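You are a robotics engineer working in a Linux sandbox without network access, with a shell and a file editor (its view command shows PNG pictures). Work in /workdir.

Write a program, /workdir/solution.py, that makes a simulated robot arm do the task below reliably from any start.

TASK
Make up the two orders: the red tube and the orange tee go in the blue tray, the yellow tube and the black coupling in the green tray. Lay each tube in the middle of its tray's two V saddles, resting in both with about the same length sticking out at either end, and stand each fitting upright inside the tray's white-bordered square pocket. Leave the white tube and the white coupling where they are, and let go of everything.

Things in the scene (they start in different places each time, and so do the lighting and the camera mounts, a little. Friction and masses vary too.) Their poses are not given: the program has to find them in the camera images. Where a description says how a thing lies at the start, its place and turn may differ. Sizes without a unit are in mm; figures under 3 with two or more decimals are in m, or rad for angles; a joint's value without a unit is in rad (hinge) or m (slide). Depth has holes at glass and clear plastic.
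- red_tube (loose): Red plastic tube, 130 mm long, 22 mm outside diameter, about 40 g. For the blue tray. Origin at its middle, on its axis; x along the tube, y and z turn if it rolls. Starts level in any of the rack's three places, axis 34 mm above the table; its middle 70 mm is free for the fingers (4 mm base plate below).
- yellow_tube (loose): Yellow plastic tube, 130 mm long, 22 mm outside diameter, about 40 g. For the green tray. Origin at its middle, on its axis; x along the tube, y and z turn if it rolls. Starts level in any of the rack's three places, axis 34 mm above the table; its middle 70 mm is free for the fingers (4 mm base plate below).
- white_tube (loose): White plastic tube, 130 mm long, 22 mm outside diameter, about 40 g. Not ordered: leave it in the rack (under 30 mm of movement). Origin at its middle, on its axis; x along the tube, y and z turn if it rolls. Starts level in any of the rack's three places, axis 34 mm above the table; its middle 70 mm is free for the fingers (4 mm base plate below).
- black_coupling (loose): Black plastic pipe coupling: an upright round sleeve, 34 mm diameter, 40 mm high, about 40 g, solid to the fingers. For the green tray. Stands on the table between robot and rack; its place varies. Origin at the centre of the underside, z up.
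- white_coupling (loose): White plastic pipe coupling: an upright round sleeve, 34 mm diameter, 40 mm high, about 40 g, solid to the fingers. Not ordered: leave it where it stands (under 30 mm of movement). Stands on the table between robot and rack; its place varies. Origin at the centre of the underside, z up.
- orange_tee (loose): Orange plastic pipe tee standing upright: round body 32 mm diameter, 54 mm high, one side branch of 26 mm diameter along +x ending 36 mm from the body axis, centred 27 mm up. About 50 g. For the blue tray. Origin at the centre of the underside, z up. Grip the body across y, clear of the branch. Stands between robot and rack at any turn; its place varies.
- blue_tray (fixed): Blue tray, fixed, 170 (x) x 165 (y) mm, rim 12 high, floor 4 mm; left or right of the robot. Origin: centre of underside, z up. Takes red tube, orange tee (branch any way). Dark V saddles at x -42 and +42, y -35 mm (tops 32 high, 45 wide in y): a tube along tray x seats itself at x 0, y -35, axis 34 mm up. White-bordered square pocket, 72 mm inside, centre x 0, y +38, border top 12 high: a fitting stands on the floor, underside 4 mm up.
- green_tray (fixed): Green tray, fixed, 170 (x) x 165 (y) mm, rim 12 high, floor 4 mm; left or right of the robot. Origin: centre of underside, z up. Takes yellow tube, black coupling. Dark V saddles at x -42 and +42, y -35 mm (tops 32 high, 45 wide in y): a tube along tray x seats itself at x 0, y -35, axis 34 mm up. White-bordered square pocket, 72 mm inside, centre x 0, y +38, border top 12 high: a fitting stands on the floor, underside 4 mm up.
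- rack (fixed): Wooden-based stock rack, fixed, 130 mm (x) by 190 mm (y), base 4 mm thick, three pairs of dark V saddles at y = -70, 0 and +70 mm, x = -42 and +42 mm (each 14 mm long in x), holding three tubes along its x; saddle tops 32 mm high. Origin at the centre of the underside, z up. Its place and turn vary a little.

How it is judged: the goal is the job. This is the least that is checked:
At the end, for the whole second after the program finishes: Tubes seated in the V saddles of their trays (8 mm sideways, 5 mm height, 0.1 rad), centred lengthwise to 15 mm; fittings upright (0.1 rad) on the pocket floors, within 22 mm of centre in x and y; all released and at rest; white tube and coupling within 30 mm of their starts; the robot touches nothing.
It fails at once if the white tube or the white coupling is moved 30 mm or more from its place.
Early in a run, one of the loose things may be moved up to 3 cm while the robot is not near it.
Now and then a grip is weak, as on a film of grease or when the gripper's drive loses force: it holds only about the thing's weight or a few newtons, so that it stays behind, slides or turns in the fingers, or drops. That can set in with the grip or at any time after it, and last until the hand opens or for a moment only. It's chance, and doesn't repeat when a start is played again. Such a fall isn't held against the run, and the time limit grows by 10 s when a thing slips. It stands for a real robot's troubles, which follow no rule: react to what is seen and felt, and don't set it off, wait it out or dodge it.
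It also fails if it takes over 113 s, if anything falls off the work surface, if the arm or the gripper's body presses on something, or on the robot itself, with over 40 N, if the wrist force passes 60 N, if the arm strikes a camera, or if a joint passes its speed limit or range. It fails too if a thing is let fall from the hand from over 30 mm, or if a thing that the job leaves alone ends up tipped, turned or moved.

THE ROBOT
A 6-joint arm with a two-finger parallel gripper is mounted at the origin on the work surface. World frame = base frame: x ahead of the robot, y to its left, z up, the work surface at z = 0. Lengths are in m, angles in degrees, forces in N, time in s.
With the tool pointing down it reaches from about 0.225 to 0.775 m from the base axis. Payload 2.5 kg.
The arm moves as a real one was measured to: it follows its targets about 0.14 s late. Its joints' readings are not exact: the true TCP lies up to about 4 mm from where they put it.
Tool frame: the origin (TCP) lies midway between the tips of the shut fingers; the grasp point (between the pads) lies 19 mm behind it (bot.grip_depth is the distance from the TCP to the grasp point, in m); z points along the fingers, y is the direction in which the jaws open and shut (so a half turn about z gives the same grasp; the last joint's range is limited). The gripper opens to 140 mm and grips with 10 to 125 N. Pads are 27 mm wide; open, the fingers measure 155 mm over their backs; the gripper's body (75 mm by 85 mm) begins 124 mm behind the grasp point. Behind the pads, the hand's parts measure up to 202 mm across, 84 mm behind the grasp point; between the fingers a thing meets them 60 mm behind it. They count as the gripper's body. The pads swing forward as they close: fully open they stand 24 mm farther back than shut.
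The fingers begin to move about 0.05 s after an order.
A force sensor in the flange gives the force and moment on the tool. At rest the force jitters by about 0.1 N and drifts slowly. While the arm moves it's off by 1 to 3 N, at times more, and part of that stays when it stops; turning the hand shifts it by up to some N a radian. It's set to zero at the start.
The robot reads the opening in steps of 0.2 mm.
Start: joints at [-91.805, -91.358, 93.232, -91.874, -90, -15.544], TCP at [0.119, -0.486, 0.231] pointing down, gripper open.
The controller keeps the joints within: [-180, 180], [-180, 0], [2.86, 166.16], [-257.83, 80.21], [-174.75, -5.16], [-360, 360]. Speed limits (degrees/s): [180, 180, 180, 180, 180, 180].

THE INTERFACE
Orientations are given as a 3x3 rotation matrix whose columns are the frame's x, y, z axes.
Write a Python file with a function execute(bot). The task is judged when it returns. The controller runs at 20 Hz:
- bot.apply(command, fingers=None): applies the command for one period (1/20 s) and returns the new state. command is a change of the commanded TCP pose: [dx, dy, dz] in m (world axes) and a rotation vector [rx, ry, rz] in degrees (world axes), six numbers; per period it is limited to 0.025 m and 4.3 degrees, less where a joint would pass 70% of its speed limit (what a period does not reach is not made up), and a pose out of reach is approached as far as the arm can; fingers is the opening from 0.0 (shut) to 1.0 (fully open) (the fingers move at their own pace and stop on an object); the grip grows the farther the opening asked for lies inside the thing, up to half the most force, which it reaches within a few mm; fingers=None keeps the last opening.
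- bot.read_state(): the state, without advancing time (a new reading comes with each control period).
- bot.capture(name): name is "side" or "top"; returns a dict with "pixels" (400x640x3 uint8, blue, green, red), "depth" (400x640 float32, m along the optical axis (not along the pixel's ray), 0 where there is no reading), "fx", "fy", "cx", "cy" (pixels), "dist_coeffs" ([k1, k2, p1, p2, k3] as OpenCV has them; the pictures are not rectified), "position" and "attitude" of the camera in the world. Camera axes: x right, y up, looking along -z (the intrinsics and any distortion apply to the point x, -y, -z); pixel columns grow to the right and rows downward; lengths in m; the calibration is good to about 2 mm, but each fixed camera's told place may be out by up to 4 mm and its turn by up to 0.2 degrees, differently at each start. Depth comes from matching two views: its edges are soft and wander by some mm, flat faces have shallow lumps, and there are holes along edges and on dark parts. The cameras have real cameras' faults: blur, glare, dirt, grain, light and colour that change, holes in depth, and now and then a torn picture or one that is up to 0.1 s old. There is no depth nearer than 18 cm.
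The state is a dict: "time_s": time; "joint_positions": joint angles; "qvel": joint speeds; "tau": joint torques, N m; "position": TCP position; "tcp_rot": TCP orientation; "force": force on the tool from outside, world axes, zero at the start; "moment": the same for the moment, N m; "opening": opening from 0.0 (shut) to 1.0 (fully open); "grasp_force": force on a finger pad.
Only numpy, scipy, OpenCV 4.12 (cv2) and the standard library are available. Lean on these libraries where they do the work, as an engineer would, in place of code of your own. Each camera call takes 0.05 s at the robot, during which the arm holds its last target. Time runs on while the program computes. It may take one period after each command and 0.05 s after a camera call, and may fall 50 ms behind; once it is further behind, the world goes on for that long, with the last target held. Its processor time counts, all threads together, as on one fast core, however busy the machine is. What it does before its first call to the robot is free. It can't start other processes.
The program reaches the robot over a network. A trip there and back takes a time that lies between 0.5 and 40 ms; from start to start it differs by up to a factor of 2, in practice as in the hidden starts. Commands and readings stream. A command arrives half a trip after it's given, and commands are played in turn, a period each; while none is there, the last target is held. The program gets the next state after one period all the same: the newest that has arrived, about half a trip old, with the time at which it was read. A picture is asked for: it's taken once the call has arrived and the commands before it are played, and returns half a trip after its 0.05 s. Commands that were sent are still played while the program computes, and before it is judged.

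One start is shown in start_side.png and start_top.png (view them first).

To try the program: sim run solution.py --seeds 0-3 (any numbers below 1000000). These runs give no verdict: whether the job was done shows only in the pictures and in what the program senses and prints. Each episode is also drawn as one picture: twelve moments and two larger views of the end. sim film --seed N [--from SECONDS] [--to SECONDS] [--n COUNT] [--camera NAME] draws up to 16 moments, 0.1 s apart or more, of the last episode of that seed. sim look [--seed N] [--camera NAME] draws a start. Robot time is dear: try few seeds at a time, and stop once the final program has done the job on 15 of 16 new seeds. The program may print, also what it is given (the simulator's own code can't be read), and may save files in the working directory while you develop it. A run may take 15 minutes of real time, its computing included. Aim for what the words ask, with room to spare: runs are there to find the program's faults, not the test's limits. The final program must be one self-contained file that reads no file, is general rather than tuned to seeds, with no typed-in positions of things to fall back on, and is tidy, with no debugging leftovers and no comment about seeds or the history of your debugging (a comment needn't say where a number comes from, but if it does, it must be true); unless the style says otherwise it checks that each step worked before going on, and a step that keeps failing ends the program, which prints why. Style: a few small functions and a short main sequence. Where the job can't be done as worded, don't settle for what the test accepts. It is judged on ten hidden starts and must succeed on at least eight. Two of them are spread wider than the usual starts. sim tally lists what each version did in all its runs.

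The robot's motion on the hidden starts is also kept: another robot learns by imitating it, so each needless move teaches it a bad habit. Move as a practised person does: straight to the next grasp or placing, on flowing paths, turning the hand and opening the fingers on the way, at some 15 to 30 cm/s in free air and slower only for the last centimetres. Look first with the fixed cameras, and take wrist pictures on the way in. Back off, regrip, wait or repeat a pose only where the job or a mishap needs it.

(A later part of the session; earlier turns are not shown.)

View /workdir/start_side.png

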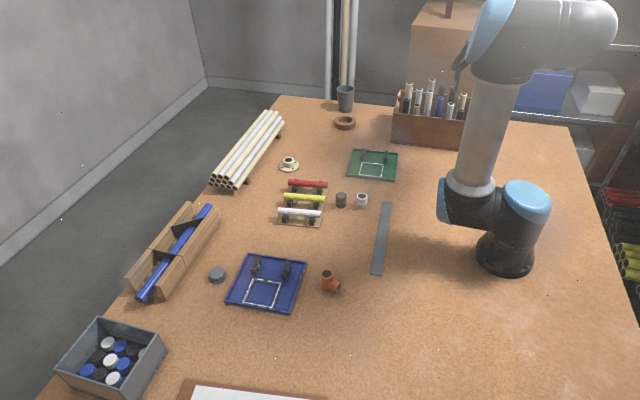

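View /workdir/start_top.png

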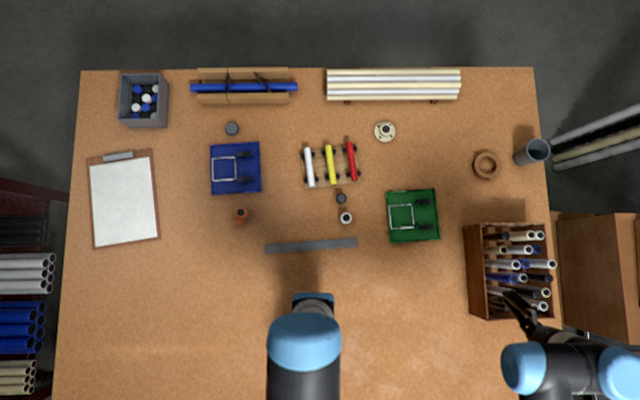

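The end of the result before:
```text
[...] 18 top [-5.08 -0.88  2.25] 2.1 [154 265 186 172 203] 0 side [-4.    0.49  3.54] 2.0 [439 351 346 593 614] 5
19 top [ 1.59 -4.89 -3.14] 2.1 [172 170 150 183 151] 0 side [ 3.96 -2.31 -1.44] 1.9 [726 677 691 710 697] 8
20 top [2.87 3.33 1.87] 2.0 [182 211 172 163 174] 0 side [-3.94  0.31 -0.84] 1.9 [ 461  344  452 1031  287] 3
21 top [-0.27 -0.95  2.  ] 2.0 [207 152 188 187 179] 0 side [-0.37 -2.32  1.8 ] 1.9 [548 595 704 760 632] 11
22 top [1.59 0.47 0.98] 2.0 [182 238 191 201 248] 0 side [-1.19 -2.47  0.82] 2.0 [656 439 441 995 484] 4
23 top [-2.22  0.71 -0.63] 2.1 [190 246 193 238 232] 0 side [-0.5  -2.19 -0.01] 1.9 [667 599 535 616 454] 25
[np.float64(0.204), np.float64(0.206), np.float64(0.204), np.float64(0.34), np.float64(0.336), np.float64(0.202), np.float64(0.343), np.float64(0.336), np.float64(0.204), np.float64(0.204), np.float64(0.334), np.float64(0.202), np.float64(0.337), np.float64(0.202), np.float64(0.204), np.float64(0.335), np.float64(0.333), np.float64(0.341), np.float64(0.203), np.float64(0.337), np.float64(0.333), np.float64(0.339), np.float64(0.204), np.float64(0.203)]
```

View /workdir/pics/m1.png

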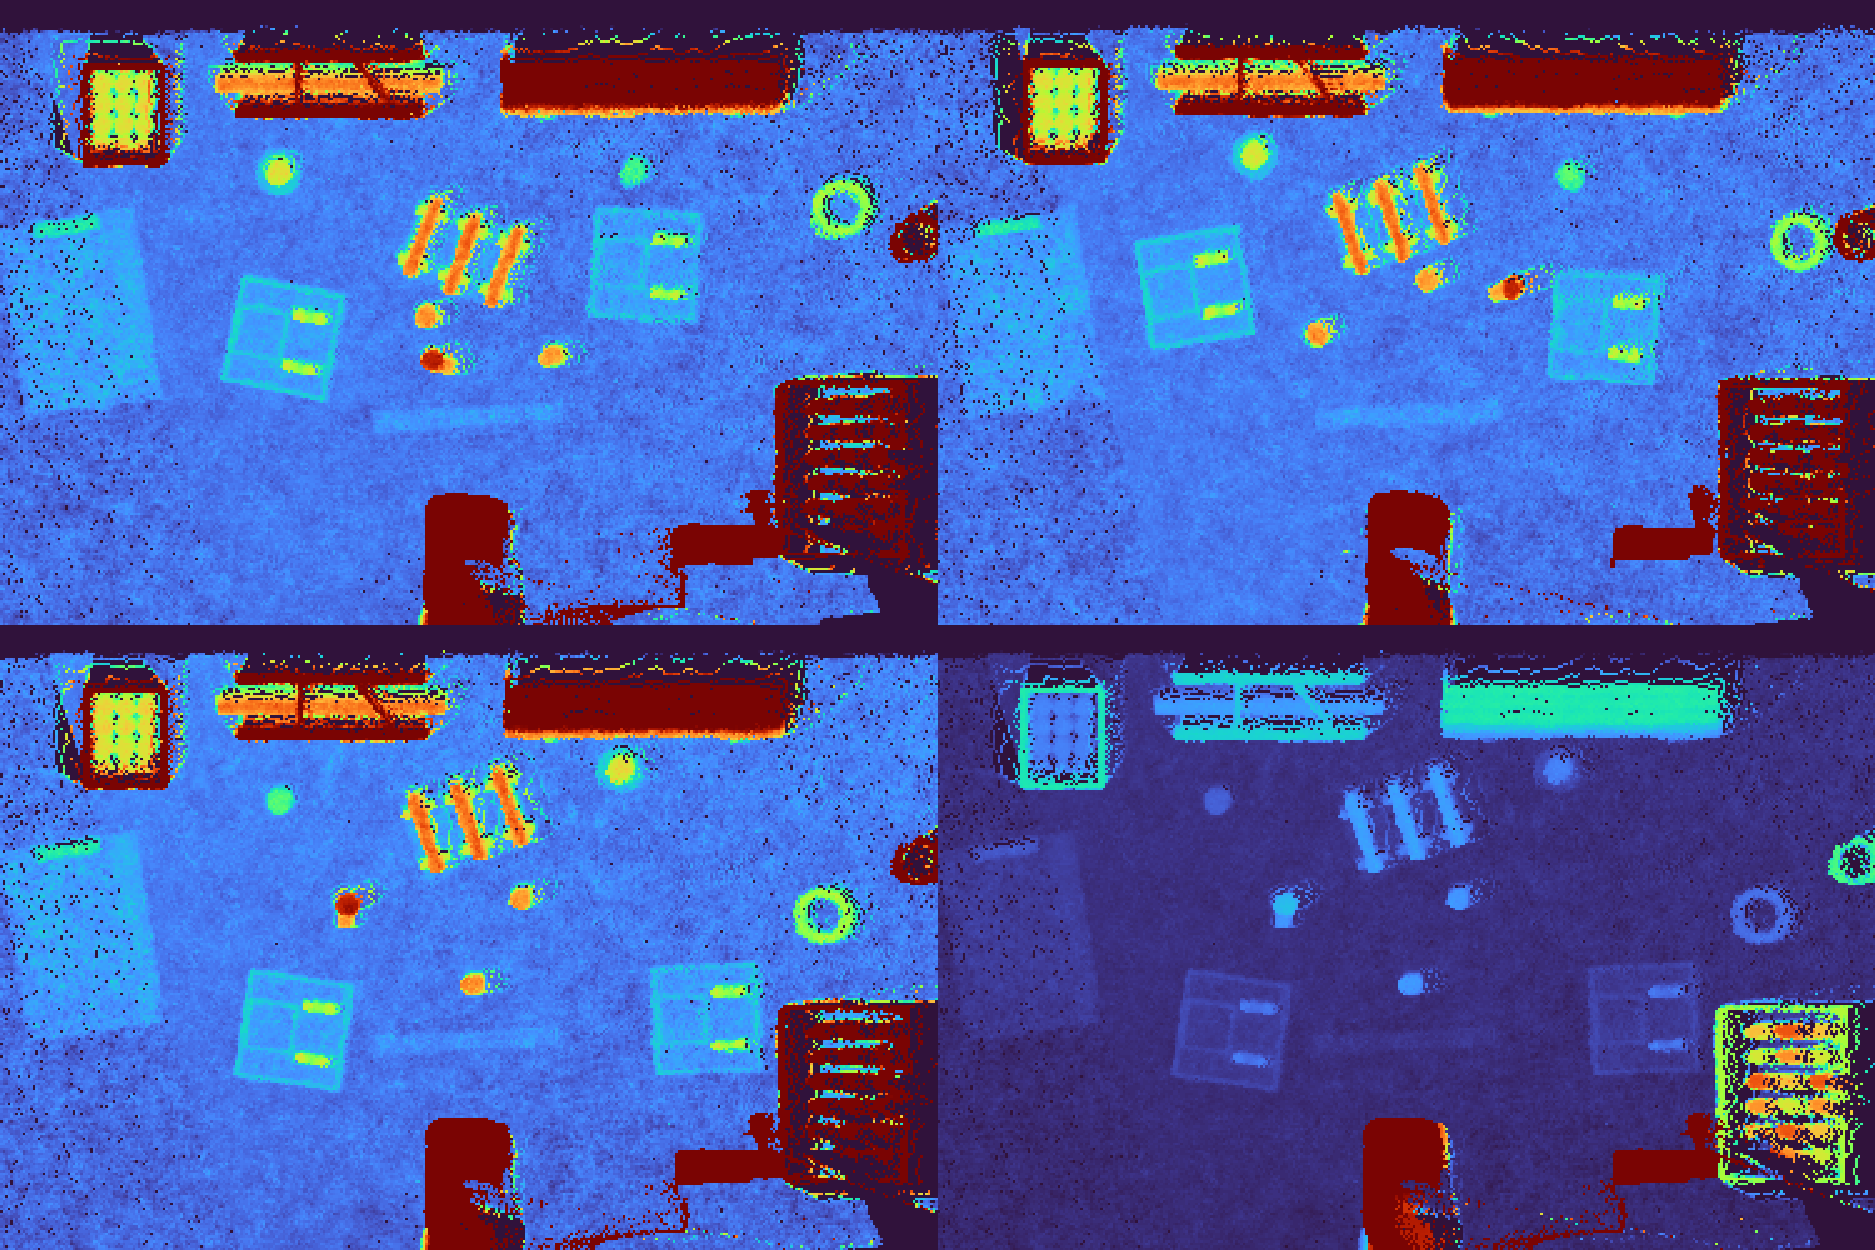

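```bash
cd /workdir; cat > dev/p1.py <<'E'
import pickle,cv2,time,numpy as np
from scipy.optimize import least_squares
from scipy.spatial.transform import Rotation
cv2.setNumThreads(1)
np.set_printoptions(precision=1,suppress=True,linewidth=200)
def solid(c,s,axis=None): return np.array(c)/1000,np.array(s)/2000,axis
def saddles(y): return [s for x in(-42,42) for s in (solid((x,y,10),(14,30,20)),solid((x,y-14,24),(14,14,12)),solid((x,y+14,24),(14,14,12)))]
def frame(y,l,w,t): return [solid((s*(l-t)/2,y,6),(t,w,12)) for s in(-1,1)]+[solid((0,y+s*(w-t)/2,6),(l,t,12)) for s in(-1,1)]
TUBE=[solid((0,0,0),(130,22,22),0)]
COUP=[solid((0,0,0),(34,34,40),2)]
TEE=[solid((0,0,0),(32,32,54),2),solid((18,0,0),(36,26,26),0)]
TRAY=[solid((0,0,2),(170,165,4))]+frame(0,170,165,4)+frame(38,80,80,4)+saddles(-35)
def dist(shape,R,p,P):
    L=(P-p)@R;out=[]
    for c,h,a in shape:
        q=np.abs(L-c)-h
        if a is not None: q=np.c_[q[:,a],np.hypot(L[:,a-1]-c[a-1],L[:,a-2]-c[a-2])-h[a-1]]
        out.append(q.max(1))
    return np.min(out,0)
Rz=lambda a:Rotation.from_rotvec([0,0,a]).as_matrix()
def cloud(fs):
    f=fs[0];K=np.array([[f['fx'],0,f['cx']],[0,f['fy'],f['cy']],[0,0,1]])
    u,v=np.meshgrid(np.arange(640.),np.arange(400.))
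    n=cv2.undistortPoints(np.dstack([u,v]).reshape(-1,1,2),K,f['dist_coeffs']).reshape(400,640,2)
    r=np.dstack([n[...,0],-n[...,1],-np.ones((400,640))])@f['attitude'].T
    D=np.array([f['depth'] for f in fs]);cnt=(D>0).sum(0);d=(D.sum(0)/np.maximum(cnt,1)).astype('f4')
    k=np.ones((3,3),'u1')
    fly=(cv2.dilate(d,k)-d>.012)&(d-cv2.erode(np.where(d>0,d,9).astype('f4'),k)>.012)
    P=f['position']+r*d[...,None]
    m=(d>0)&~fly&(P[...,0]>.22)&(P[...,0]<.82)&(abs(P[...,1])<.55)
    P=P[m]
    for t in(.015,.006,.006):
        A=np.c_[np.ones(len(P)),P[:,:2]];k=abs(P[:,2])<t
        P[:,2]-=A@np.linalg.lstsq(A[k],P[k,2],rcond=None)[0]
    return P,np.mean([f['pixels'][m] for f in fs],0)
C=.004;O=np.array([.22,-.55])
def hmap(P):
    H=np.full((151,276),-1,'f4');ij=np.rint((P[:,:2]-O)/C).astype(int)
    np.maximum.at(H,tuple(ij.T),P[:,2].astype('f4'))
    return np.where(H<-.5,cv2.medianBlur(H,3),H).clip(0,.08)
def match(H,shape,z,yaws,n):
    r=int(max(np.hypot(*(abs(c)+h)[:2]) for c,h,a in shape)/C)+3
    g=np.mgrid[-r:r+1,-r:r+1,0:30].reshape(3,-1).T*[C,C,.002]
    T=((dist(shape,np.eye(3),[0,0,z],g)<.0005)*g[:,2]).reshape(2*r+1,2*r+1,-1).max(2).astype('f4')
    S=[]
    for y in yaws:
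        t=cv2.warpAffine(T,cv2.getRotationMatrix2D((r,r),y,1),T.shape);m=cv2.dilate((t>0).astype('f4'),np.ones((3,3)))
        S.append(1+(cv2.filter2D(H*H,-1,m)-2*cv2.filter2D(H,-1,t))/(t*t).sum())
    S=np.array(S);B=S.min(0);out=[]
    for k in range(n):
        i,j=np.unravel_index(B.argmin(),B.shape)
        out.append((B[i,j],np.r_[O+np.array([i,j])*C,z],np.radians(yaws[S[:,i,j].argmin()])))
        cv2.circle(B,(int(j),int(i)),min(r,11) if r<25 else r,9,-1)
    return out
def fit(shape,p,yaw,P,zmin):
    P=P[np.abs(P-p).max(1)<.13];P=P[(dist(shape,Rz(yaw),p,P)<.012)&(P[:,2]>zmin)]
    f=lambda v:np.r_[np.minimum(dist(shape,Rz(yaw+v[2]/50),p+[v[0]/1e3,v[1]/1e3,0],P),P[:,2])*1e3,v*.1]
    v=least_squares(f,np.zeros(3),loss='cauchy',f_scale=3,ftol=1e-4).x
    return np.r_[p[:2]*1e3+v[:2],np.degrees(yaw+v[2]/50)]
if __name__=='__main__':
  al=[]
  for i in range(24):
    s,fr=pickle.load(open(f'data/s{i}.pkl','rb'))
    T,_=cloud(fr['top'][:3]);S,_=cloud(fr['side'][:3]);t0=time.time();H=hmap(np.r_[T,S]);d=[];sc=[]
    for sh,z,yaws,n,zm in((TRAY,0,range(0,360,8),2,-1),(TUBE,.034,range(0,180,6),3,.033),(TEE,.027,range(0,360,20),1,.01),(COUP,.02,[0],2,.01)):
        ms=match(H,sh,z,yaws,n+1);sc.append('%.2f/%.2f'%(ms[n-1][0],ms[n][0]))
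        for _,p,y in ms[:n]:
            d.append(fit(sh,p,y,S,zm)-fit(sh,p,y,T,zm))
            if sh is TEE: cv2.circle(H,tuple(int(a) for a in ((p[:2]-O)/C)[::-1]),6,0,-1)
    d=np.array(d);m=np.median(d,0);m[2]=0;al.append(d-m)
    print(i,sc,m,abs(d-m).max(0),round(time.time()-t0,2))
  print(np.mean(al,0).T,np.std(al,0).T,sep='\n')
E
OMP_NUM_THREADS=1 python3 dev/p1.py
```

```text
0 ['0.44/0.57', '0.22/0.30', '0.09/0.22', '0.19/0.25'] [-5.5 -1.1  0. ] [1.8 2.6 6. ] 1.1
1 ['0.38/0.54', '0.28/0.28', '0.11/0.22', '0.21/0.26'] [ 3.7 -8.4  0. ] [2.3 8.4 4.4] 1.01
2 ['0.33/0.54', '0.23/0.31', '0.17/0.21', '0.18/0.27'] [-2.2  0.6  0. ] [5.1 4.3 2. ] 0.91
3 ['0.30/0.54', '0.20/0.45', '0.12/0.21', '0.21/0.26'] [ 2.4 -0.6  0. ] [2.9 2.7 4.6] 0.98
4 ['0.30/0.57', '0.20/0.38', '0.08/0.23', '0.13/0.26'] [ 1.6 -1.2  0. ] [3.4 2.8 8.5] 1.01
5 ['0.31/0.58', '0.22/0.30', '0.13/0.22', '0.18/0.24'] [-0.7  1.2  0. ] [3.4 3.9 2.2] 1.09
6 ['0.34/0.51', '0.26/0.39', '0.11/0.20', '0.17/0.25'] [-4.1  1.1  0. ] [5.  4.5 7.6] 0.92
7 ['0.31/0.55', '0.32/0.35', '0.10/0.22', '0.16/0.25'] [1.8 2.9 0. ] [6.6 6.2 3. ] 0.98
8 ['0.38/0.57', '0.29/0.33', '0.13/0.21', '0.22/0.25'] [0.2 3.  0. ] [ 3.4 13.2  4.6] 1.17
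9 ['0.35/0.56', '0.19/0.40', '0.15/0.22', '0.16/0.27'] [-1.4 -4.3  0. ] [3.6 3.  2.5] 1.06
10 ['0.42/0.55', '0.23/0.37', '0.08/0.21', '0.21/0.27'] [ 7.5 -3.6  0. ] [3.2 2.9 2. ] 1.1
11 ['0.27/0.53', '0.37/0.37', '0.15/0.22', '0.24/0.27'] [-1.4  4.4  0. ] [3.8 4.1 5.6] 1.04
12 ['0.31/0.55', '0.22/0.38', '0.08/0.20', '0.18/0.25'] [1.1 1.8 0. ] [3.7 3.7 4. ] 0.96
13 ['0.37/0.56', '0.22/0.27', '0.13/0.24', '0.19/0.26'] [-3.2 -1.2  0. ] [5.6 3.6 6.1] 1.14
14 ['0.37/0.53', '0.25/0.25', '0.12/0.22', '0.19/0.25'] [-2.3  0.   0. ] [4.2 2.8 9. ] 1.17
15 ['0.40/0.52', '0.22/0.30', '0.11/0.23', '0.16/0.26'] [ 3. -4.  0.] [4.4 4.4 3.7] 0.98
16 ['0.31/0.56', '0.18/0.34', '0.06/0.22', '0.19/0.23'] [ 3.4 -4.   0. ] [0.9 3.3 5.7] 1.01
17 ['0.35/0.57', '0.22/0.44', '0.11/0.22', '0.20/0.26'] [ 4.7 -1.3  0. ] [ 4.2  4.  16.5] 1.14
18 ['0.30/0.54', '0.24/0.45', '0.12/0.23', '0.16/0.27'] [ 0.1 -0.   0. ] [3.3 1.1 9.2] 1.2
19 ['0.34/0.54', '0.30/0.45', '0.12/0.22', '0.17/0.27'] [2.7 2.7 0. ] [4.7 2.1 4.4] 1.17
20 ['0.40/0.54', '0.20/0.37', '0.16/0.22', '0.24/0.26'] [-5.  -6.6  0. ] [3.8 5.1 4.5] 1.14
21 ['0.31/0.53', '0.25/0.45', '0.13/0.22', '0.16/0.24'] [ 2.2 -6.2  0. ] [3.1 3.1 2.8] 1.15
22 ['0.32/0.57', '0.24/0.35', '0.10/0.22', '0.12/0.24'] [-0.6  1.   0. ] [8.2 1.2 6.6] 0.99
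23 ['0.27/0.50', '0.27/0.29', '0.12/0.20', '0.17/0.28'] [-3.   2.1  0. ] [3.2 2.  5.3] 0.93
[[ 0.2  0.4 -0.5  0.2  0.2  0.1 -0.4 -0. ]
 [ 1.8  0.9 -0.7 -0.5  0.1  0.1 -1.  -0.2]
 [-0.  -0.1 -0.3 -0.2  0.1  1.7 -0.  -0. ]]
[[1.4 1.3 3.  2.3 2.4 1.8 2.1 1.6]
 [1.6 1.4 1.6 3.3 1.8 1.8 2.4 1.8]
 [0.9 0.5 2.  2.  1.4 5.9 0.  0. ]]
```

```bash
cd /workdir; cat > dev/p2.py <<'E'
from p1 import *
RACK=[solid((0,0,2),(130,190,4))]+[s for y in(-70,0,70) for s in saddles(y)+[solid((0,y,34),(130,24,24),0)]]
hsv=lambda c:cv2.cvtColor(np.float32(c).reshape(1,1,3)/255,cv2.COLOR_BGR2HSV)[0,0]
tiles=[]
for i in range(24):
    s,fr=pickle.load(open(f'data/s{i}.pkl','rb'))
    cl=[cloud(fr[n][:3]) for n in('top','side')];A=np.r_[cl[0][0],cl[1][0]];H=hmap(A)
    ms=match(H,RACK,0,range(0,180,5),2);_,p,y=ms[0]
    ob=[]
    for k in(-1,0,1):
        v=fit(TUBE,p+Rz(y)@[0,.07*k,.034],y,A,.033);ob.append((TUBE,np.r_[v[:2]/1e3,.034],np.radians(v[2])))
    g=np.c_[np.mgrid[:151,:276].reshape(2,-1).T*C+O,np.zeros(151*276)]
    H[(dist(RACK[:1],Rz(y),p,g)<.006).reshape(H.shape)]=0
    t=match(H,TEE,.027,range(0,360,20),2);ob.append((TEE,)+t[0][1:]);cv2.circle(H,tuple(int(a) for a in ((t[0][1][:2]-O)/C)[::-1]),9,0,-1)
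    c=match(H,COUP,.02,[0],3);ob+=[(COUP,)+m[1:] for m in c[:2]]
    cols=[[np.median(Cc[(dist(sh,Rz(y),p,P)<.003)&(P[:,2]>.03)],0) for sh,p,y in ob]+[np.median(Cc,0)] for P,Cc in cl]
    m=np.mean(cols,0);o=list(np.argsort((m[:3,0]+m[:3,1])/m[:3,2]))+[3]+list(4+np.argsort(m[4:6,1]))+[6]
    for k in(0,1): print('%2d'%i,' | '.join('%4d %.2f %.2f'%(((h[0]+180)%360-180),h[1],h[2]) for h in [hsv(cols[k][j]) for j in o]), ' '.join('%.2f'%a[0] for a in ms+t+c) if k else '')
    if i in(0,6,10,14,4,8,18,12):
      row=[]
      for n in('top','side'):
        f=fr[n][0]
        for j in o[3:6]:
            q=(ob[j][1]-f['position'])@f['attitude'];u=int(f['cx']+f['fx']*q[0]/-q[2]);v=int(f['cy']+f['fy']*q[1]/q[2])
            row.append(np.mean([g['pixels'][v-15:v+15,u-15:u+15] for g in fr[n][:3]],0).astype('u1'))
      tiles.append(np.hstack(row))
cv2.imwrite('pics/m1.png',cv2.resize(np.hstack([np.vstack(tiles[:4]),np.vstack(tiles[4:])]),None,fx=5,fy=5,interpolation=2))
E
OMP_NUM_THREADS=1 python3 dev/p2.py
```

View /workdir/pics/m1.png

```text
 0    0 0.75 0.73 |   53 0.54 0.78 |  148 0.04 0.94 |   23 0.71 0.67 |   32 0.22 0.48 |  163 0.02 0.59 |   31 0.45 0.58 
 0    2 0.63 0.82 |   54 0.52 0.96 |   38 0.04 0.97 |   21 0.68 0.79 |   23 0.13 0.42 |   34 0.08 0.75 |   28 0.41 0.72 0.14 0.65 0.09 0.24 0.18 0.19 0.25
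 1   -2 0.68 0.85 |   61 0.56 1.00 |  179 0.04 1.00 |   18 0.59 0.75 | -149 0.19 0.47 | -160 0.13 0.58 |   31 0.41 0.77 
 1    2 0.64 0.72 |   53 0.55 0.87 |   74 0.07 0.85 |   21 0.65 0.68 |   35 0.05 0.37 |   45 0.12 0.53 |   28 0.44 0.70 0.12 0.63 0.11 0.22 0.16 0.21 0.26
 2    1 0.72 0.73 |   46 0.65 0.92 |  112 0.06 0.97 |   21 0.63 0.66 | -147 0.09 0.30 |  146 0.07 0.50 |   29 0.50 0.58 
 2    5 0.67 0.72 |   41 0.62 0.91 |   40 0.19 0.92 |   21 0.70 0.69 |   28 0.28 0.34 |   35 0.26 0.67 |   27 0.51 0.63 0.11 0.67 0.17 0.23 0.12 0.18 0.27
 3    0 0.66 0.62 |   49 0.63 0.81 |  157 0.04 0.86 |   23 0.75 0.59 |  172 0.08 0.29 | -142 0.08 0.38 |   30 0.51 0.56 
 3    0 0.58 0.76 |   49 0.50 0.96 |  -72 0.01 0.98 |   21 0.64 0.80 |   14 0.14 0.36 |  -25 0.04 0.64 |   25 0.39 0.74 0.09 0.58 0.12 0.21 0.07 0.21 0.26
 4    0 0.79 0.62 |   49 0.69 0.70 |  148 0.04 0.76 |   16 0.73 0.67 | -162 0.13 0.28 | -108 0.07 0.47 |   31 0.52 0.55 
 4    5 0.72 0.57 |   40 0.66 0.66 |   33 0.22 0.71 |   17 0.73 0.57 |   31 0.23 0.30 |   33 0.31 0.38 |   27 0.54 0.56 0.11 0.56 0.08 0.24 0.13 0.13 0.26
 5   -4 0.66 0.79 |   54 0.54 0.96 |  179 0.02 1.00 |   17 0.60 0.73 | -150 0.27 0.43 | -141 0.23 0.67 |   32 0.34 0.76 
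 5    1 0.59 0.94 |   55 0.48 1.00 |    0 0.00 1.00 |   22 0.64 0.97 |    9 0.11 0.49 |  -32 0.02 0.66 |   34 0.36 0.97 0.09 0.60 0.13 0.26 0.14 0.18 0.24
 6    1 0.70 0.91 |   59 0.55 1.00 |    0 0.00 1.00 |   20 0.62 0.98 | -159 0.10 0.48 | -129 0.05 0.76 |   35 0.40 1.00 
 6    0 0.61 0.67 |   43 0.54 0.90 |   11 0.04 0.91 |   19 0.65 0.74 |   19 0.16 0.33 |   18 0.10 0.69 |   26 0.39 0.79 0.12 0.64 0.11 0.24 0.14 0.17 0.25
 7    1 0.75 0.79 |   51 0.64 0.88 |  132 0.03 0.96 |   19 0.68 0.56 |   35 0.02 0.32 |  153 0.04 0.51 |   31 0.49 0.60 
 7    5 0.45 0.94 |   59 0.31 1.00 |    0 0.00 1.00 |   22 0.61 0.70 |   41 0.08 0.56 |   45 0.07 0.65 |   35 0.36 0.88 0.13 0.66 0.10 0.22 0.15 0.16 0.25
 8    1 0.79 0.65 |   49 0.68 0.80 |    0 0.01 0.76 |   20 0.71 0.71 | -157 0.02 0.28 |   79 0.10 0.37 |   30 0.52 0.59 
 8    1 0.72 0.29 |   47 0.61 0.37 |   29 0.06 0.36 |   20 0.70 0.30 |   23 0.07 0.15 |   28 0.24 0.24 |   30 0.47 0.30 0.12 0.61 0.13 0.21 0.22 0.22 0.25
 9    1 0.82 0.63 |   52 0.67 0.78 |   70 0.08 0.76 |   19 0.76 0.52 | -161 0.10 0.24 |   68 0.09 0.31 |   33 0.51 0.51 
 9    1 0.59 0.67 |   51 0.53 0.81 |   38 0.09 0.86 |   18 0.66 0.60 |   43 0.09 0.45 |   33 0.23 0.54 |   29 0.36 0.73 0.12 0.61 0.15 0.25 0.15 0.16 0.27
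10    2 0.32 1.00 |   59 0.11 1.00 |    0 0.00 1.00 |    1 0.25 0.86 |  161 0.03 0.63 | -143 0.07 0.81 |   37 0.25 0.98 
10    3 0.56 0.84 |   54 0.49 0.95 |   39 0.04 1.00 |   12 0.53 0.62 |   21 0.12 0.60 |   22 0.18 0.53 |   26 0.39 0.80 0.14 0.65 0.08 0.21 0.17 0.21 0.27
11    0 0.79 0.64 |   57 0.65 0.84 | -144 0.03 0.85 |   16 0.72 0.67 | -147 0.15 0.35 | -144 0.04 0.52 |   30 0.48 0.67 
11    4 0.62 0.51 |   53 0.53 0.66 |   37 0.06 0.68 |   19 0.63 0.61 |   27 0.11 0.29 |   36 0.08 0.33 |   31 0.40 0.58 0.13 0.61 0.15 0.22 0.19 0.24 0.27
12    0 0.66 0.72 |   52 0.61 0.92 |   74 0.02 0.95 |   20 0.71 0.68 | -111 0.03 0.27 | -163 0.03 0.46 |   25 0.52 0.73 
12    2 0.60 0.43 |   56 0.55 0.52 |  104 0.06 0.48 |   23 0.61 0.45 |   92 0.03 0.52 |  111 0.04 0.54 |   30 0.40 0.62 0.10 0.62 0.08 0.25 0.12 0.18 0.25
13    0 0.74 0.63 |   51 0.61 0.71 |  172 0.03 0.77 |   20 0.66 0.50 | -161 0.18 0.25 | -152 0.06 0.44 |   31 0.46 0.53 
13    1 0.67 0.61 |   49 0.55 0.72 |   51 0.01 0.75 |   22 0.70 0.60 |   16 0.06 0.22 |   29 0.05 0.53 |   30 0.42 0.55 0.12 0.64 0.13 0.24 0.17 0.19 0.26
14    2 0.73 0.69 |   57 0.62 0.87 |  139 0.02 0.90 |   13 0.61 0.55 | -164 0.08 0.31 | -126 0.03 0.53 |   30 0.49 0.60 
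14   13 0.44 0.57 |   51 0.52 0.72 |   34 0.08 0.76 |   29 0.47 0.47 |   36 0.10 0.54 |   26 0.17 0.47 |   28 0.42 0.64 0.10 0.64 0.12 0.23 0.18 0.19 0.25
15    0 0.78 0.71 |   50 0.64 0.82 |  105 0.06 0.84 |   16 0.70 0.61 | -148 0.15 0.31 | -146 0.03 0.47 |   30 0.48 0.66 
15    3 0.64 0.76 |   46 0.54 0.90 |   43 0.09 0.89 |   18 0.68 0.75 |   26 0.17 0.32 |   39 0.17 0.62 |   26 0.42 0.74 0.11 0.61 0.11 0.25 0.10 0.16 0.26
16    0 0.72 0.77 |   50 0.64 0.83 |  172 0.04 0.92 |   13 0.56 0.54 | -150 0.10 0.44 | -178 0.05 0.68 |   32 0.43 0.66 
16    0 0.57 0.64 |   45 0.53 0.73 |   31 0.04 0.76 |   16 0.59 0.48 |   41 0.06 0.39 |   26 0.23 0.50 |   28 0.41 0.62 0.12 0.65 0.06 0.24 0.10 0.19 0.23
17    0 0.75 0.78 |   52 0.65 0.98 |   54 0.03 0.95 |   13 0.64 0.64 | -133 0.04 0.35 |  -52 0.03 0.57 |   26 0.47 0.66 
17    7 0.49 0.72 |   50 0.54 0.87 |   20 0.08 0.87 |   11 0.47 0.68 |   15 0.03 0.59 |   15 0.17 0.61 |   26 0.39 0.81 0.12 0.64 0.11 0.22 0.19 0.20 0.26
18    1 0.67 0.92 |   59 0.48 1.00 |    0 0.00 1.00 |   18 0.66 0.93 | -129 0.06 0.52 |  157 0.06 0.98 |   29 0.43 0.98 
18    2 0.53 0.67 |   51 0.47 0.96 |   40 0.03 0.98 |   17 0.58 0.74 |   49 0.03 0.52 |   27 0.19 0.78 |   27 0.38 0.86 0.12 0.66 0.12 0.23 0.12 0.16 0.27
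19   -3 0.69 0.76 |   58 0.52 0.99 | -163 0.10 0.98 |   20 0.62 0.71 | -142 0.30 0.27 | -151 0.32 0.33 |   27 0.36 0.58 
19    2 0.65 0.49 |   47 0.57 0.65 |   23 0.06 0.63 |   17 0.64 0.47 |   27 0.04 0.33 |   23 0.17 0.39 |   27 0.42 0.49 0.10 0.66 0.12 0.22 0.16 0.17 0.27
20    0 0.72 0.71 |   44 0.62 0.94 |  151 0.02 0.86 |   18 0.66 0.70 | -145 0.10 0.32 |  -78 0.05 0.53 |   27 0.50 0.70 
20    3 0.53 0.81 |   48 0.46 0.97 |   47 0.02 0.94 |   21 0.65 0.77 |   13 0.09 0.42 |   17 0.17 0.54 |   28 0.41 0.82 0.15 0.64 0.16 0.22 0.16 0.24 0.26
21    0 0.74 0.65 |   44 0.67 0.85 |  120 0.02 0.91 |   16 0.71 0.60 | -147 0.13 0.32 | -170 0.03 0.48 |   31 0.49 0.57 
21    1 0.61 0.59 |   41 0.57 0.74 |    1 0.03 0.74 |   14 0.47 0.55 |    0 0.02 0.55 |  -67 0.02 0.61 |   29 0.38 0.70 0.12 0.65 0.13 0.25 0.16 0.16 0.24
22    0 0.76 0.70 |   50 0.65 0.86 |  137 0.01 0.92 |   19 0.66 0.65 |   52 0.04 0.27 |   28 0.09 0.52 |   30 0.49 0.61 
22    1 0.57 0.75 |   46 0.50 0.91 |    0 0.01 0.94 |   16 0.58 0.66 |   14 0.15 0.37 |  -12 0.03 0.57 |   27 0.40 0.72 0.11 0.60 0.10 0.22 0.10 0.12 0.24
23    1 0.75 0.61 |   50 0.67 0.83 |   75 0.06 0.86 |   15 0.68 0.50 |   58 0.07 0.38 |  112 0.03 0.40 |   35 0.51 0.56 
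23    0 0.55 0.65 |   46 0.48 0.83 |   17 0.03 0.92 |   12 0.49 0.62 |  -25 0.04 0.44 |   26 0.20 0.53 |   30 0.37 0.78 0.09 0.67 0.12 0.22 0.14 0.17 0.28
```

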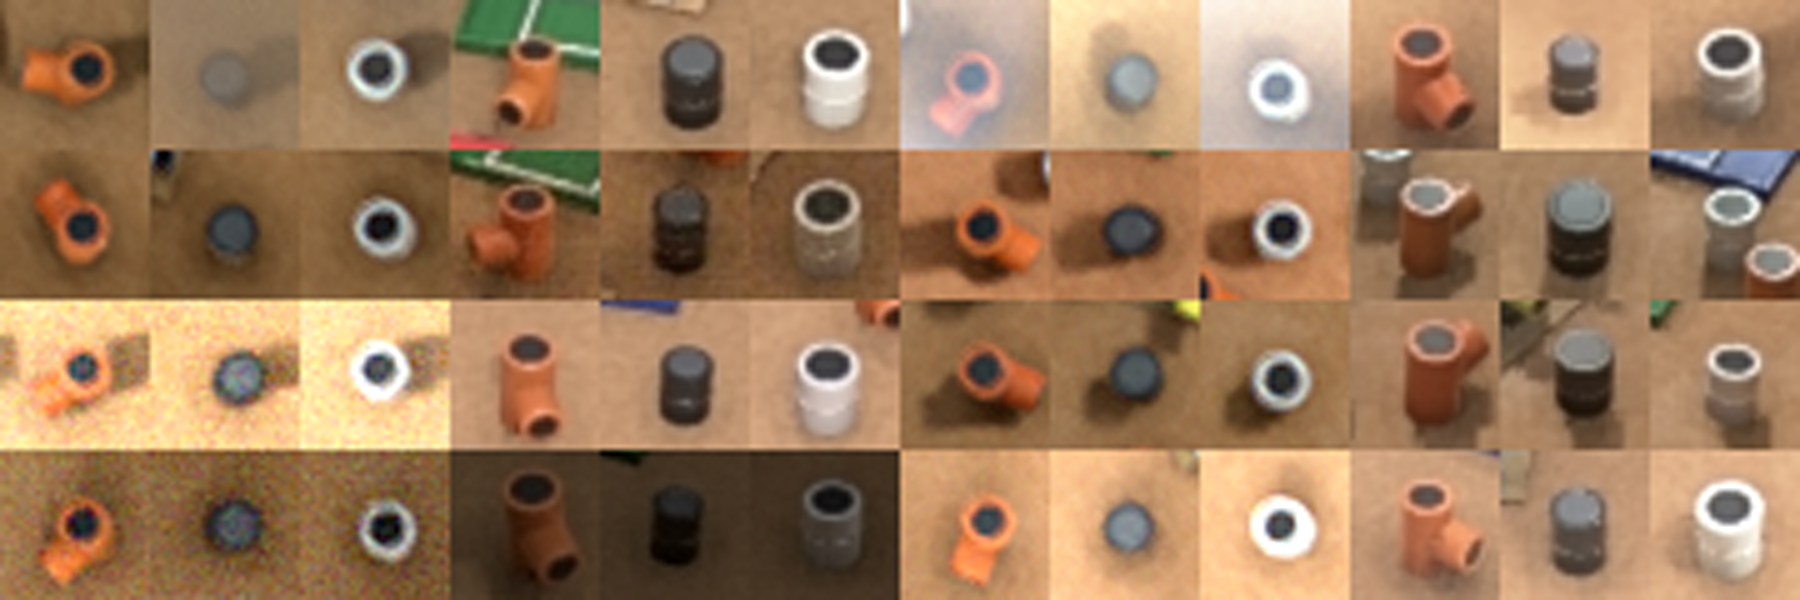

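```bash
cd /workdir; cat > dev/exp.py <<'E'
import sys;sys.path.insert(0,'/workdir/dev')
from p1 import *
def execute(bot):
    A=np.vstack([cloud([bot.capture(n) for _ in range(2)])[0] for n in('top','side')]);H=hmap(A)
    _,p,y=match(H,TEE,.027,range(0,360,20),1)[0];v=fit(TEE,p,y,A,.01);print(v)
    s=bot.read_state();cur=[s['position'].copy(),s['tcp_rot'].copy()];caps=[]
    def st(d=(0,0,0),r=(0,0,0),f=None,tag=None):
        s=bot.apply(np.r_[d,r],f);cur[0]=cur[0]+d
        if tag:print(tag,'%.3f'%s['time_s'],cur[0]*1e3,s['position']*1e3,s['force'],'%.1f %.1f'%(s['opening']*140,s['grasp_force']))
        return s
    def go(p,R,n,f=None,cap=None):
        d=p-cur[0];r=Rotation.from_matrix(R@cur[1].T).as_rotvec(degrees=True);cur[1]=R
        w=np.minimum(np.minimum(np.arange(1,n+1),np.arange(n,0,-1)),5.);w/=w.sum()
        for i,k in enumerate(w):
            if i==cap: bot.capture('side')
            st(d*k,r*k,f,'go' if cap and (cap-3<i<cap+8 or i<8) else None)
    a=np.radians(v[2]);Rs=[Rz(a+k)@np.diag([1,-1,-1]) for k in(0,np.pi)];R=max(Rs,key=lambda R:np.trace(R@cur[1].T))
    go(np.r_[v[:2]/1e3,.1],R,64,62/140,30)
    for i in range(5):st(tag='rest')
    caps.append((bot.read_state(),[bot.capture('side') for _ in range(3)],bot.capture('top')))
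    go(np.r_[v[:2]/1e3,.013],R,14)
    for i in range(3):st()
    for i in range(10):st(f=33/140,tag='close')
    for w in(32,31.5,31,30.5,30,29,27,25,31):
        for i in range(3):st(f=w/140,tag='w%.1f'%w if i!=1 else None)
    go(np.r_[v[:2]/1e3,.1],R,14)
    for i in range(4):st()
    caps.append((bot.read_state(),[bot.capture('side') for _ in range(3)],bot.capture('top')))
    go(np.r_[v[:2]/1e3,.02],R,14)
    f0=st()['force']
    for i in range(14):
        s=st((0,0,-.0015),tag='down')
        if s['force'][2]-f0[2]>4:break
    st((0,0,s['position'][2]-cur[0][2]),tag='back')
    for i in range(4):st(tag='hold')
    for i in range(6):st(f=50/140,tag='open')
    pickle.dump(caps,open('/workdir/data/exp.pkl','wb'))
E
sim run dev/exp.py --seeds 9; ls pics
```

```text
seed 9: ran (11.33 s, 0.1 s of it while the program computed)
  peaks (forces smoothed over 0.04 s; joint_speed as a share of its limit): {'wrist_N': 7.59, 'joint_speed': 0.18}
  printed:
    [477.1  21.6 117.4]
    go 0.408 [ 120.  -484.   230.8] [ 118.8 -485.7  231.2] [-0.   0.1  0.1] 140.1 0.0
    go 0.458 [ 122.3 -480.6  229.9] [ 118.9 -485.5  231.1] [-0.5 -0.8 -0.3] 134.1 0.0
    go 0.508 [ 125.9 -475.6  228.6] [ 119.6 -484.5  230.8] [-0.7 -1.3 -0.6] 121.9 0.0
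    go 0.558 [ 130.7 -468.8  226.8] [ 121.2 -482.2  230.2] [-1.5 -1.  -0.4] 109.4 0.0
    go 0.608 [ 136.7 -460.3  224.6] [ 123.8 -478.5  229.2] [-0.9 -0.9  0.1] 96.9 0.0
    go 0.658 [ 142.7 -451.9  222.5] [ 127.6 -473.3  227.9] [-0.8 -0.7  0.7] 84.3 0.0
    go 0.708 [ 148.6 -443.4  220.3] [ 132.4 -466.6  226.2] [-1.2 -0.7 -0. ] 71.8 0.0
    go 0.758 [ 154.6 -435.   218.1] [ 137.8 -459.   224.3] [-0.7 -0.6  0.2] 62.6 0.0
    go 1.808 [ 280.  -257.4  172.2] [ 262.8 -282.4  178.6] [-0.6 -1.5  0.5] 62.1 0.0
    go 1.858 [ 286. -249.  170.] [ 268.8 -273.9  176.4] [-0.3 -0.8 -0.3] 62.1 0.0
    go 1.983 [ 292.  -240.5  167.8] [ 281.6 -255.5  171.7] [ 1.2  0.8 -1. ] 62.1 0.0
    go 2.033 [ 298.  -232.1  165.6] [ 284.7 -251.1  170.5] [-0.6 -1.1 -0.2] 62.1 0.0
    go 2.083 [ 303.9 -223.6  163.4] [ 288.7 -245.5  169.1] [-1.2 -0.4 -0.6] 62.1 0.0
    go 2.133 [ 309.9 -215.1  161.2] [ 293.7 -238.6  167.3] [-0.2 -0.2  0. ] 62.1 0.0
    go 2.183 [ 315.9 -206.7  159. ] [ 299.1 -230.9  165.3] [ 0.1 -0.4 -0.2] 62.1 0.0
    go 2.233 [ 321.8 -198.2  156.9] [ 304.8 -222.9  163.2] [0.1 0.4 0.8] 62.1 0.0
    go 2.283 [ 327.8 -189.8  154.7] [ 310.7 -214.6  161. ] [-0.8 -0.6  0.1] 62.1 0.0
    go 2.333 [ 333.8 -181.3  152.5] [ 316.6 -206.3  158.8] [-0.1 -0.3 -0.3] 62.1 0.0
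    rest 3.683 [477.1  21.6 100. ] [472.4  14.8 101.7] [-0.3  0.5 -1. ] 62.1 0.0
    rest 3.733 [477.1  21.6 100. ] [474.6  18.1 100.9] [ 0.4 -0.2 -1. ] 62.1 0.0
    rest 3.783 [477.1  21.6 100. ] [475.8  19.9 100.4] [ 0.4  0.3 -1.1] 62.1 0.0
    rest 3.833 [477.1  21.6 100. ] [476.5  20.8 100.2] [ 0.3 -0.3 -0.9] 62.1 0.0
    rest 3.883 [477.1  21.6 100. ] [476.8  21.2 100.1] [ 0.2  0.1 -0.8] 62.1 0.0
    close 5.050 [477.1  21.6  13. ] [477.   21.6  13.8] [-0.3  0.4 -0.6] 62.1 0.0
    close 5.100 [477.1  21.6  13. ] [477.1  21.6  13.3] [ 0.   0.7 -0.3] 56.1 0.0
    close 5.150 [477.1  21.6  13. ] [477.1  21.6  13.2] [-0.4  0.3 -0.1] 43.8 0.0
    close 5.200 [477.1  21.6  13. ] [477.1  21.6  13.1] [-1.2 -0.4  0.4] 33.8 0.2
    close 5.250 [477.1  21.6  13. ] [477.1  21.6  13. ] [-0.4  0.1  0.7] 33.1 0.3
    close 5.300 [477.1  21.6  13. ] [477.1  21.5  13. ] [-0.6  0.1  0.4] 33.1 0.2
    close 5.350 [477.1  21.6  13. ] [477.1  21.5  13. ] [-0.6  0.2  0.2] 33.1 0.2
    close 5.400 [477.1  21.6  13. ] [477.1  21.5  13. ] [-0.5  0.   0.1] 33.1 0.2
    close 5.450 [477.1  21.6  13. ] [477.1  21.5  13. ] [-0.7  0.2  0.5] 33.1 0.2
    close 5.500 [477.1  21.6  13. ] [477.1  21.5  13. ] [-0.5 -0.1  0.2] 33.1 0.2
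    w32.0 5.550 [477.1  21.6  13. ] [477.1  21.5  13. ] [-0.1  0.1  0.5] 33.1 0.2
    w32.0 5.650 [477.1  21.6  13. ] [477.1  21.5  13. ] [-0.6 -0.1  0.3] 32.0 0.2
    w31.5 5.700 [477.1  21.6  13. ] [477.1  21.5  13. ] [-0.4  0.5  0.3] 32.0 0.2
    w31.5 5.800 [477.1  21.6  13. ] [477.1  21.5  13. ] [-0.4  0.2  0.4] 31.6 0.3
    w31.0 5.850 [477.1  21.6  13. ] [477.1  21.5  13. ] [-0.7  0.1  0.4] 31.4 0.3
    w31.0 5.950 [477.1  21.6  13. ] [477.1  21.5  13. ] [-0.4 -0.1  0.7] 31.0 0.2
    w30.5 6.000 [477.1  21.6  13. ] [477.1  21.5  13. ] [-0.9 -0.1  0.4] 31.0 0.2
    w30.5 6.100 [477.1  21.6  13. ] [477.1  21.5  13. ] [-0.7  0.2  0.3] 30.5 0.2
    w30.0 6.150 [477.1  21.6  13. ] [477.1  21.5  13. ] [-0.6  0.1  0.5] 30.5 0.2
    w30.0 6.250 [477.1  21.6  13. ] [477.1  21.5  13. ] [-0.7  0.2  0. ] 29.9 0.2
    w29.0 6.300 [477.1  21.6  13. ] [477.1  21.5  13. ] [-0.4 -0.2  0. ] 29.9 0.2
    w29.0 6.400 [477.1  21.6  13. ] [477.1  21.5  13. ] [-0.3  0.2 -0. ] 29.0 0.2
    w27.0 6.450 [477.1  21.6  13. ] [477.1  21.5  13. ] [-0.5 -0.   0.1] 29.0 0.2
    w27.0 6.550 [477.1  21.6  13. ] [477.1  21.5  13. ] [-0.5 -0.1  0.3] 26.9 0.2
    w25.0 6.600 [477.1  21.6  13. ] [477.1  21.5  13. ] [-0.4 -0.1  0.1] 26.9 0.2
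    w25.0 6.700 [477.1  21.6  13. ] [477.1  21.6  13. ] [-0.2  0.   0.1] 25.1 0.2
    w31.0 6.750 [477.1  21.6  13. ] [477.1  21.6  13. ] [-0.4  0.1 -0.4] 25.1 0.2
    w31.0 6.850 [477.1  21.6  13. ] [477.1  21.6  13. ] [-0.1  0.3 -0.2] 31.0 0.0
    down 8.817 [477.1  21.6  18.5] [476.9  21.6  23.1] [-0.3  0.3 -0.8] 31.0 0.0
    down 8.867 [477.1  21.6  17. ] [477.1  21.6  21.4] [ 0.3  0.2 -0.8] 31.0 0.0
    down 8.917 [477.1  21.6  15.5] [477.1  21.6  19.8] [ 0.2  0.3 -0. ] 31.0 0.0
    down 8.967 [477.1  21.6  14. ] [477.1  21.6  18.4] [-0.1  0.4 -0.5] 31.0 0.0
    down 9.017 [477.1  21.6  12.5] [477.1  21.6  16.9] [-0.3  0.6 -0.2] 31.0 0.0
    down 9.067 [477.1  21.6  11. ] [477.2  21.6  15.4] [-0.6  0.1  0.1] 31.0 0.0
    down 9.117 [477.1  21.6   9.5] [477.2  21.6  13.9] [-0.4 -0.1  0.4] 31.0 0.0
    down 9.167 [477.1  21.6   8. ] [477.2  21.6  12.4] [-0.1  0.8  0.6] 31.0 0.0
    down 9.217 [477.1  21.6   6.5] [477.1  21.6  10.9] [-0.3  0.   0.9] 31.0 0.0
    down 9.267 [477.1  21.6   5. ] [477.2  21.6   9.4] [-0.4  0.1 -0.1] 31.0 0.0
    down 9.317 [477.1  21.6   3.5] [477.2  21.6   7.9] [-0.2  1.  -0.4] 31.0 0.0
    down 9.367 [477.1  21.6   2. ] [477.2  21.6   6.4] [ 0.1  0.6 -0.4] 31.0 0.0
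    down 9.417 [477.1  21.6   0.5] [477.2  21.6   4.9] [-0.3  0.5 -0.5] 31.0 0.0
    down 9.467 [477.1  21.6  -1. ] [477.2  21.6   3.4] [ 0.2 -0.  -0.3] 31.0 0.0
    back 9.517 [477.1  21.6   3.4] [477.2  21.6   1.9] [-0.2 -0.  -0.1] 31.0 0.0
    hold 9.567 [477.1  21.6   3.4] [477.3  21.6   1.4] [-3.2  0.3  8.5] 31.0 4.3
    hold 9.617 [477.1  21.6   3.4] [477.1  21.6   2. ] [-0.3  0.3  0.1] 31.0 0.0
    hold 9.667 [477.1  21.6   3.4] [477.1  21.6   2.6] [ 0.  -0.2 -0.1] 31.0 0.0
    hold 9.717 [477.1  21.6   3.4] [477.2  21.6   3. ] [-0.6  0.2 -0.1] 31.0 0.0
    open 9.767 [477.1  21.6   3.4] [477.2  21.6   3.2] [-0.4  0.2  0. ] 31.0 0.0
    open 9.817 [477.1  21.6   3.4] [477.2  21.6   3.3] [-0.5 -0.   0.1] 37.0 0.0
    open 9.867 [477.1  21.6   3.4] [477.2  21.6   3.4] [-0.1 -0.1  0.1] 48.4 0.0
    open 9.917 [477.1  21.6   3.4] [477.1  21.6   3.4] [-0.3 -0.1 -0.3] 49.9 0.0
    open 9.967 [477.1  21.6   3.4] [477.2  21.6   3.4] [-0.4  0.6 -0.3] 49.9 0.0
    open 10.017 [477.1  21.6   3.4] [477.1  21.6   3.4] [-0.2  0.1 -0.3] 49.9 0.0
seed 9 drawn, picture: /workdir/pics/film_25_9.png
1 run
film_25_9.png
m0.png
m1.png
```

View /workdir/pics/film_25_9.png

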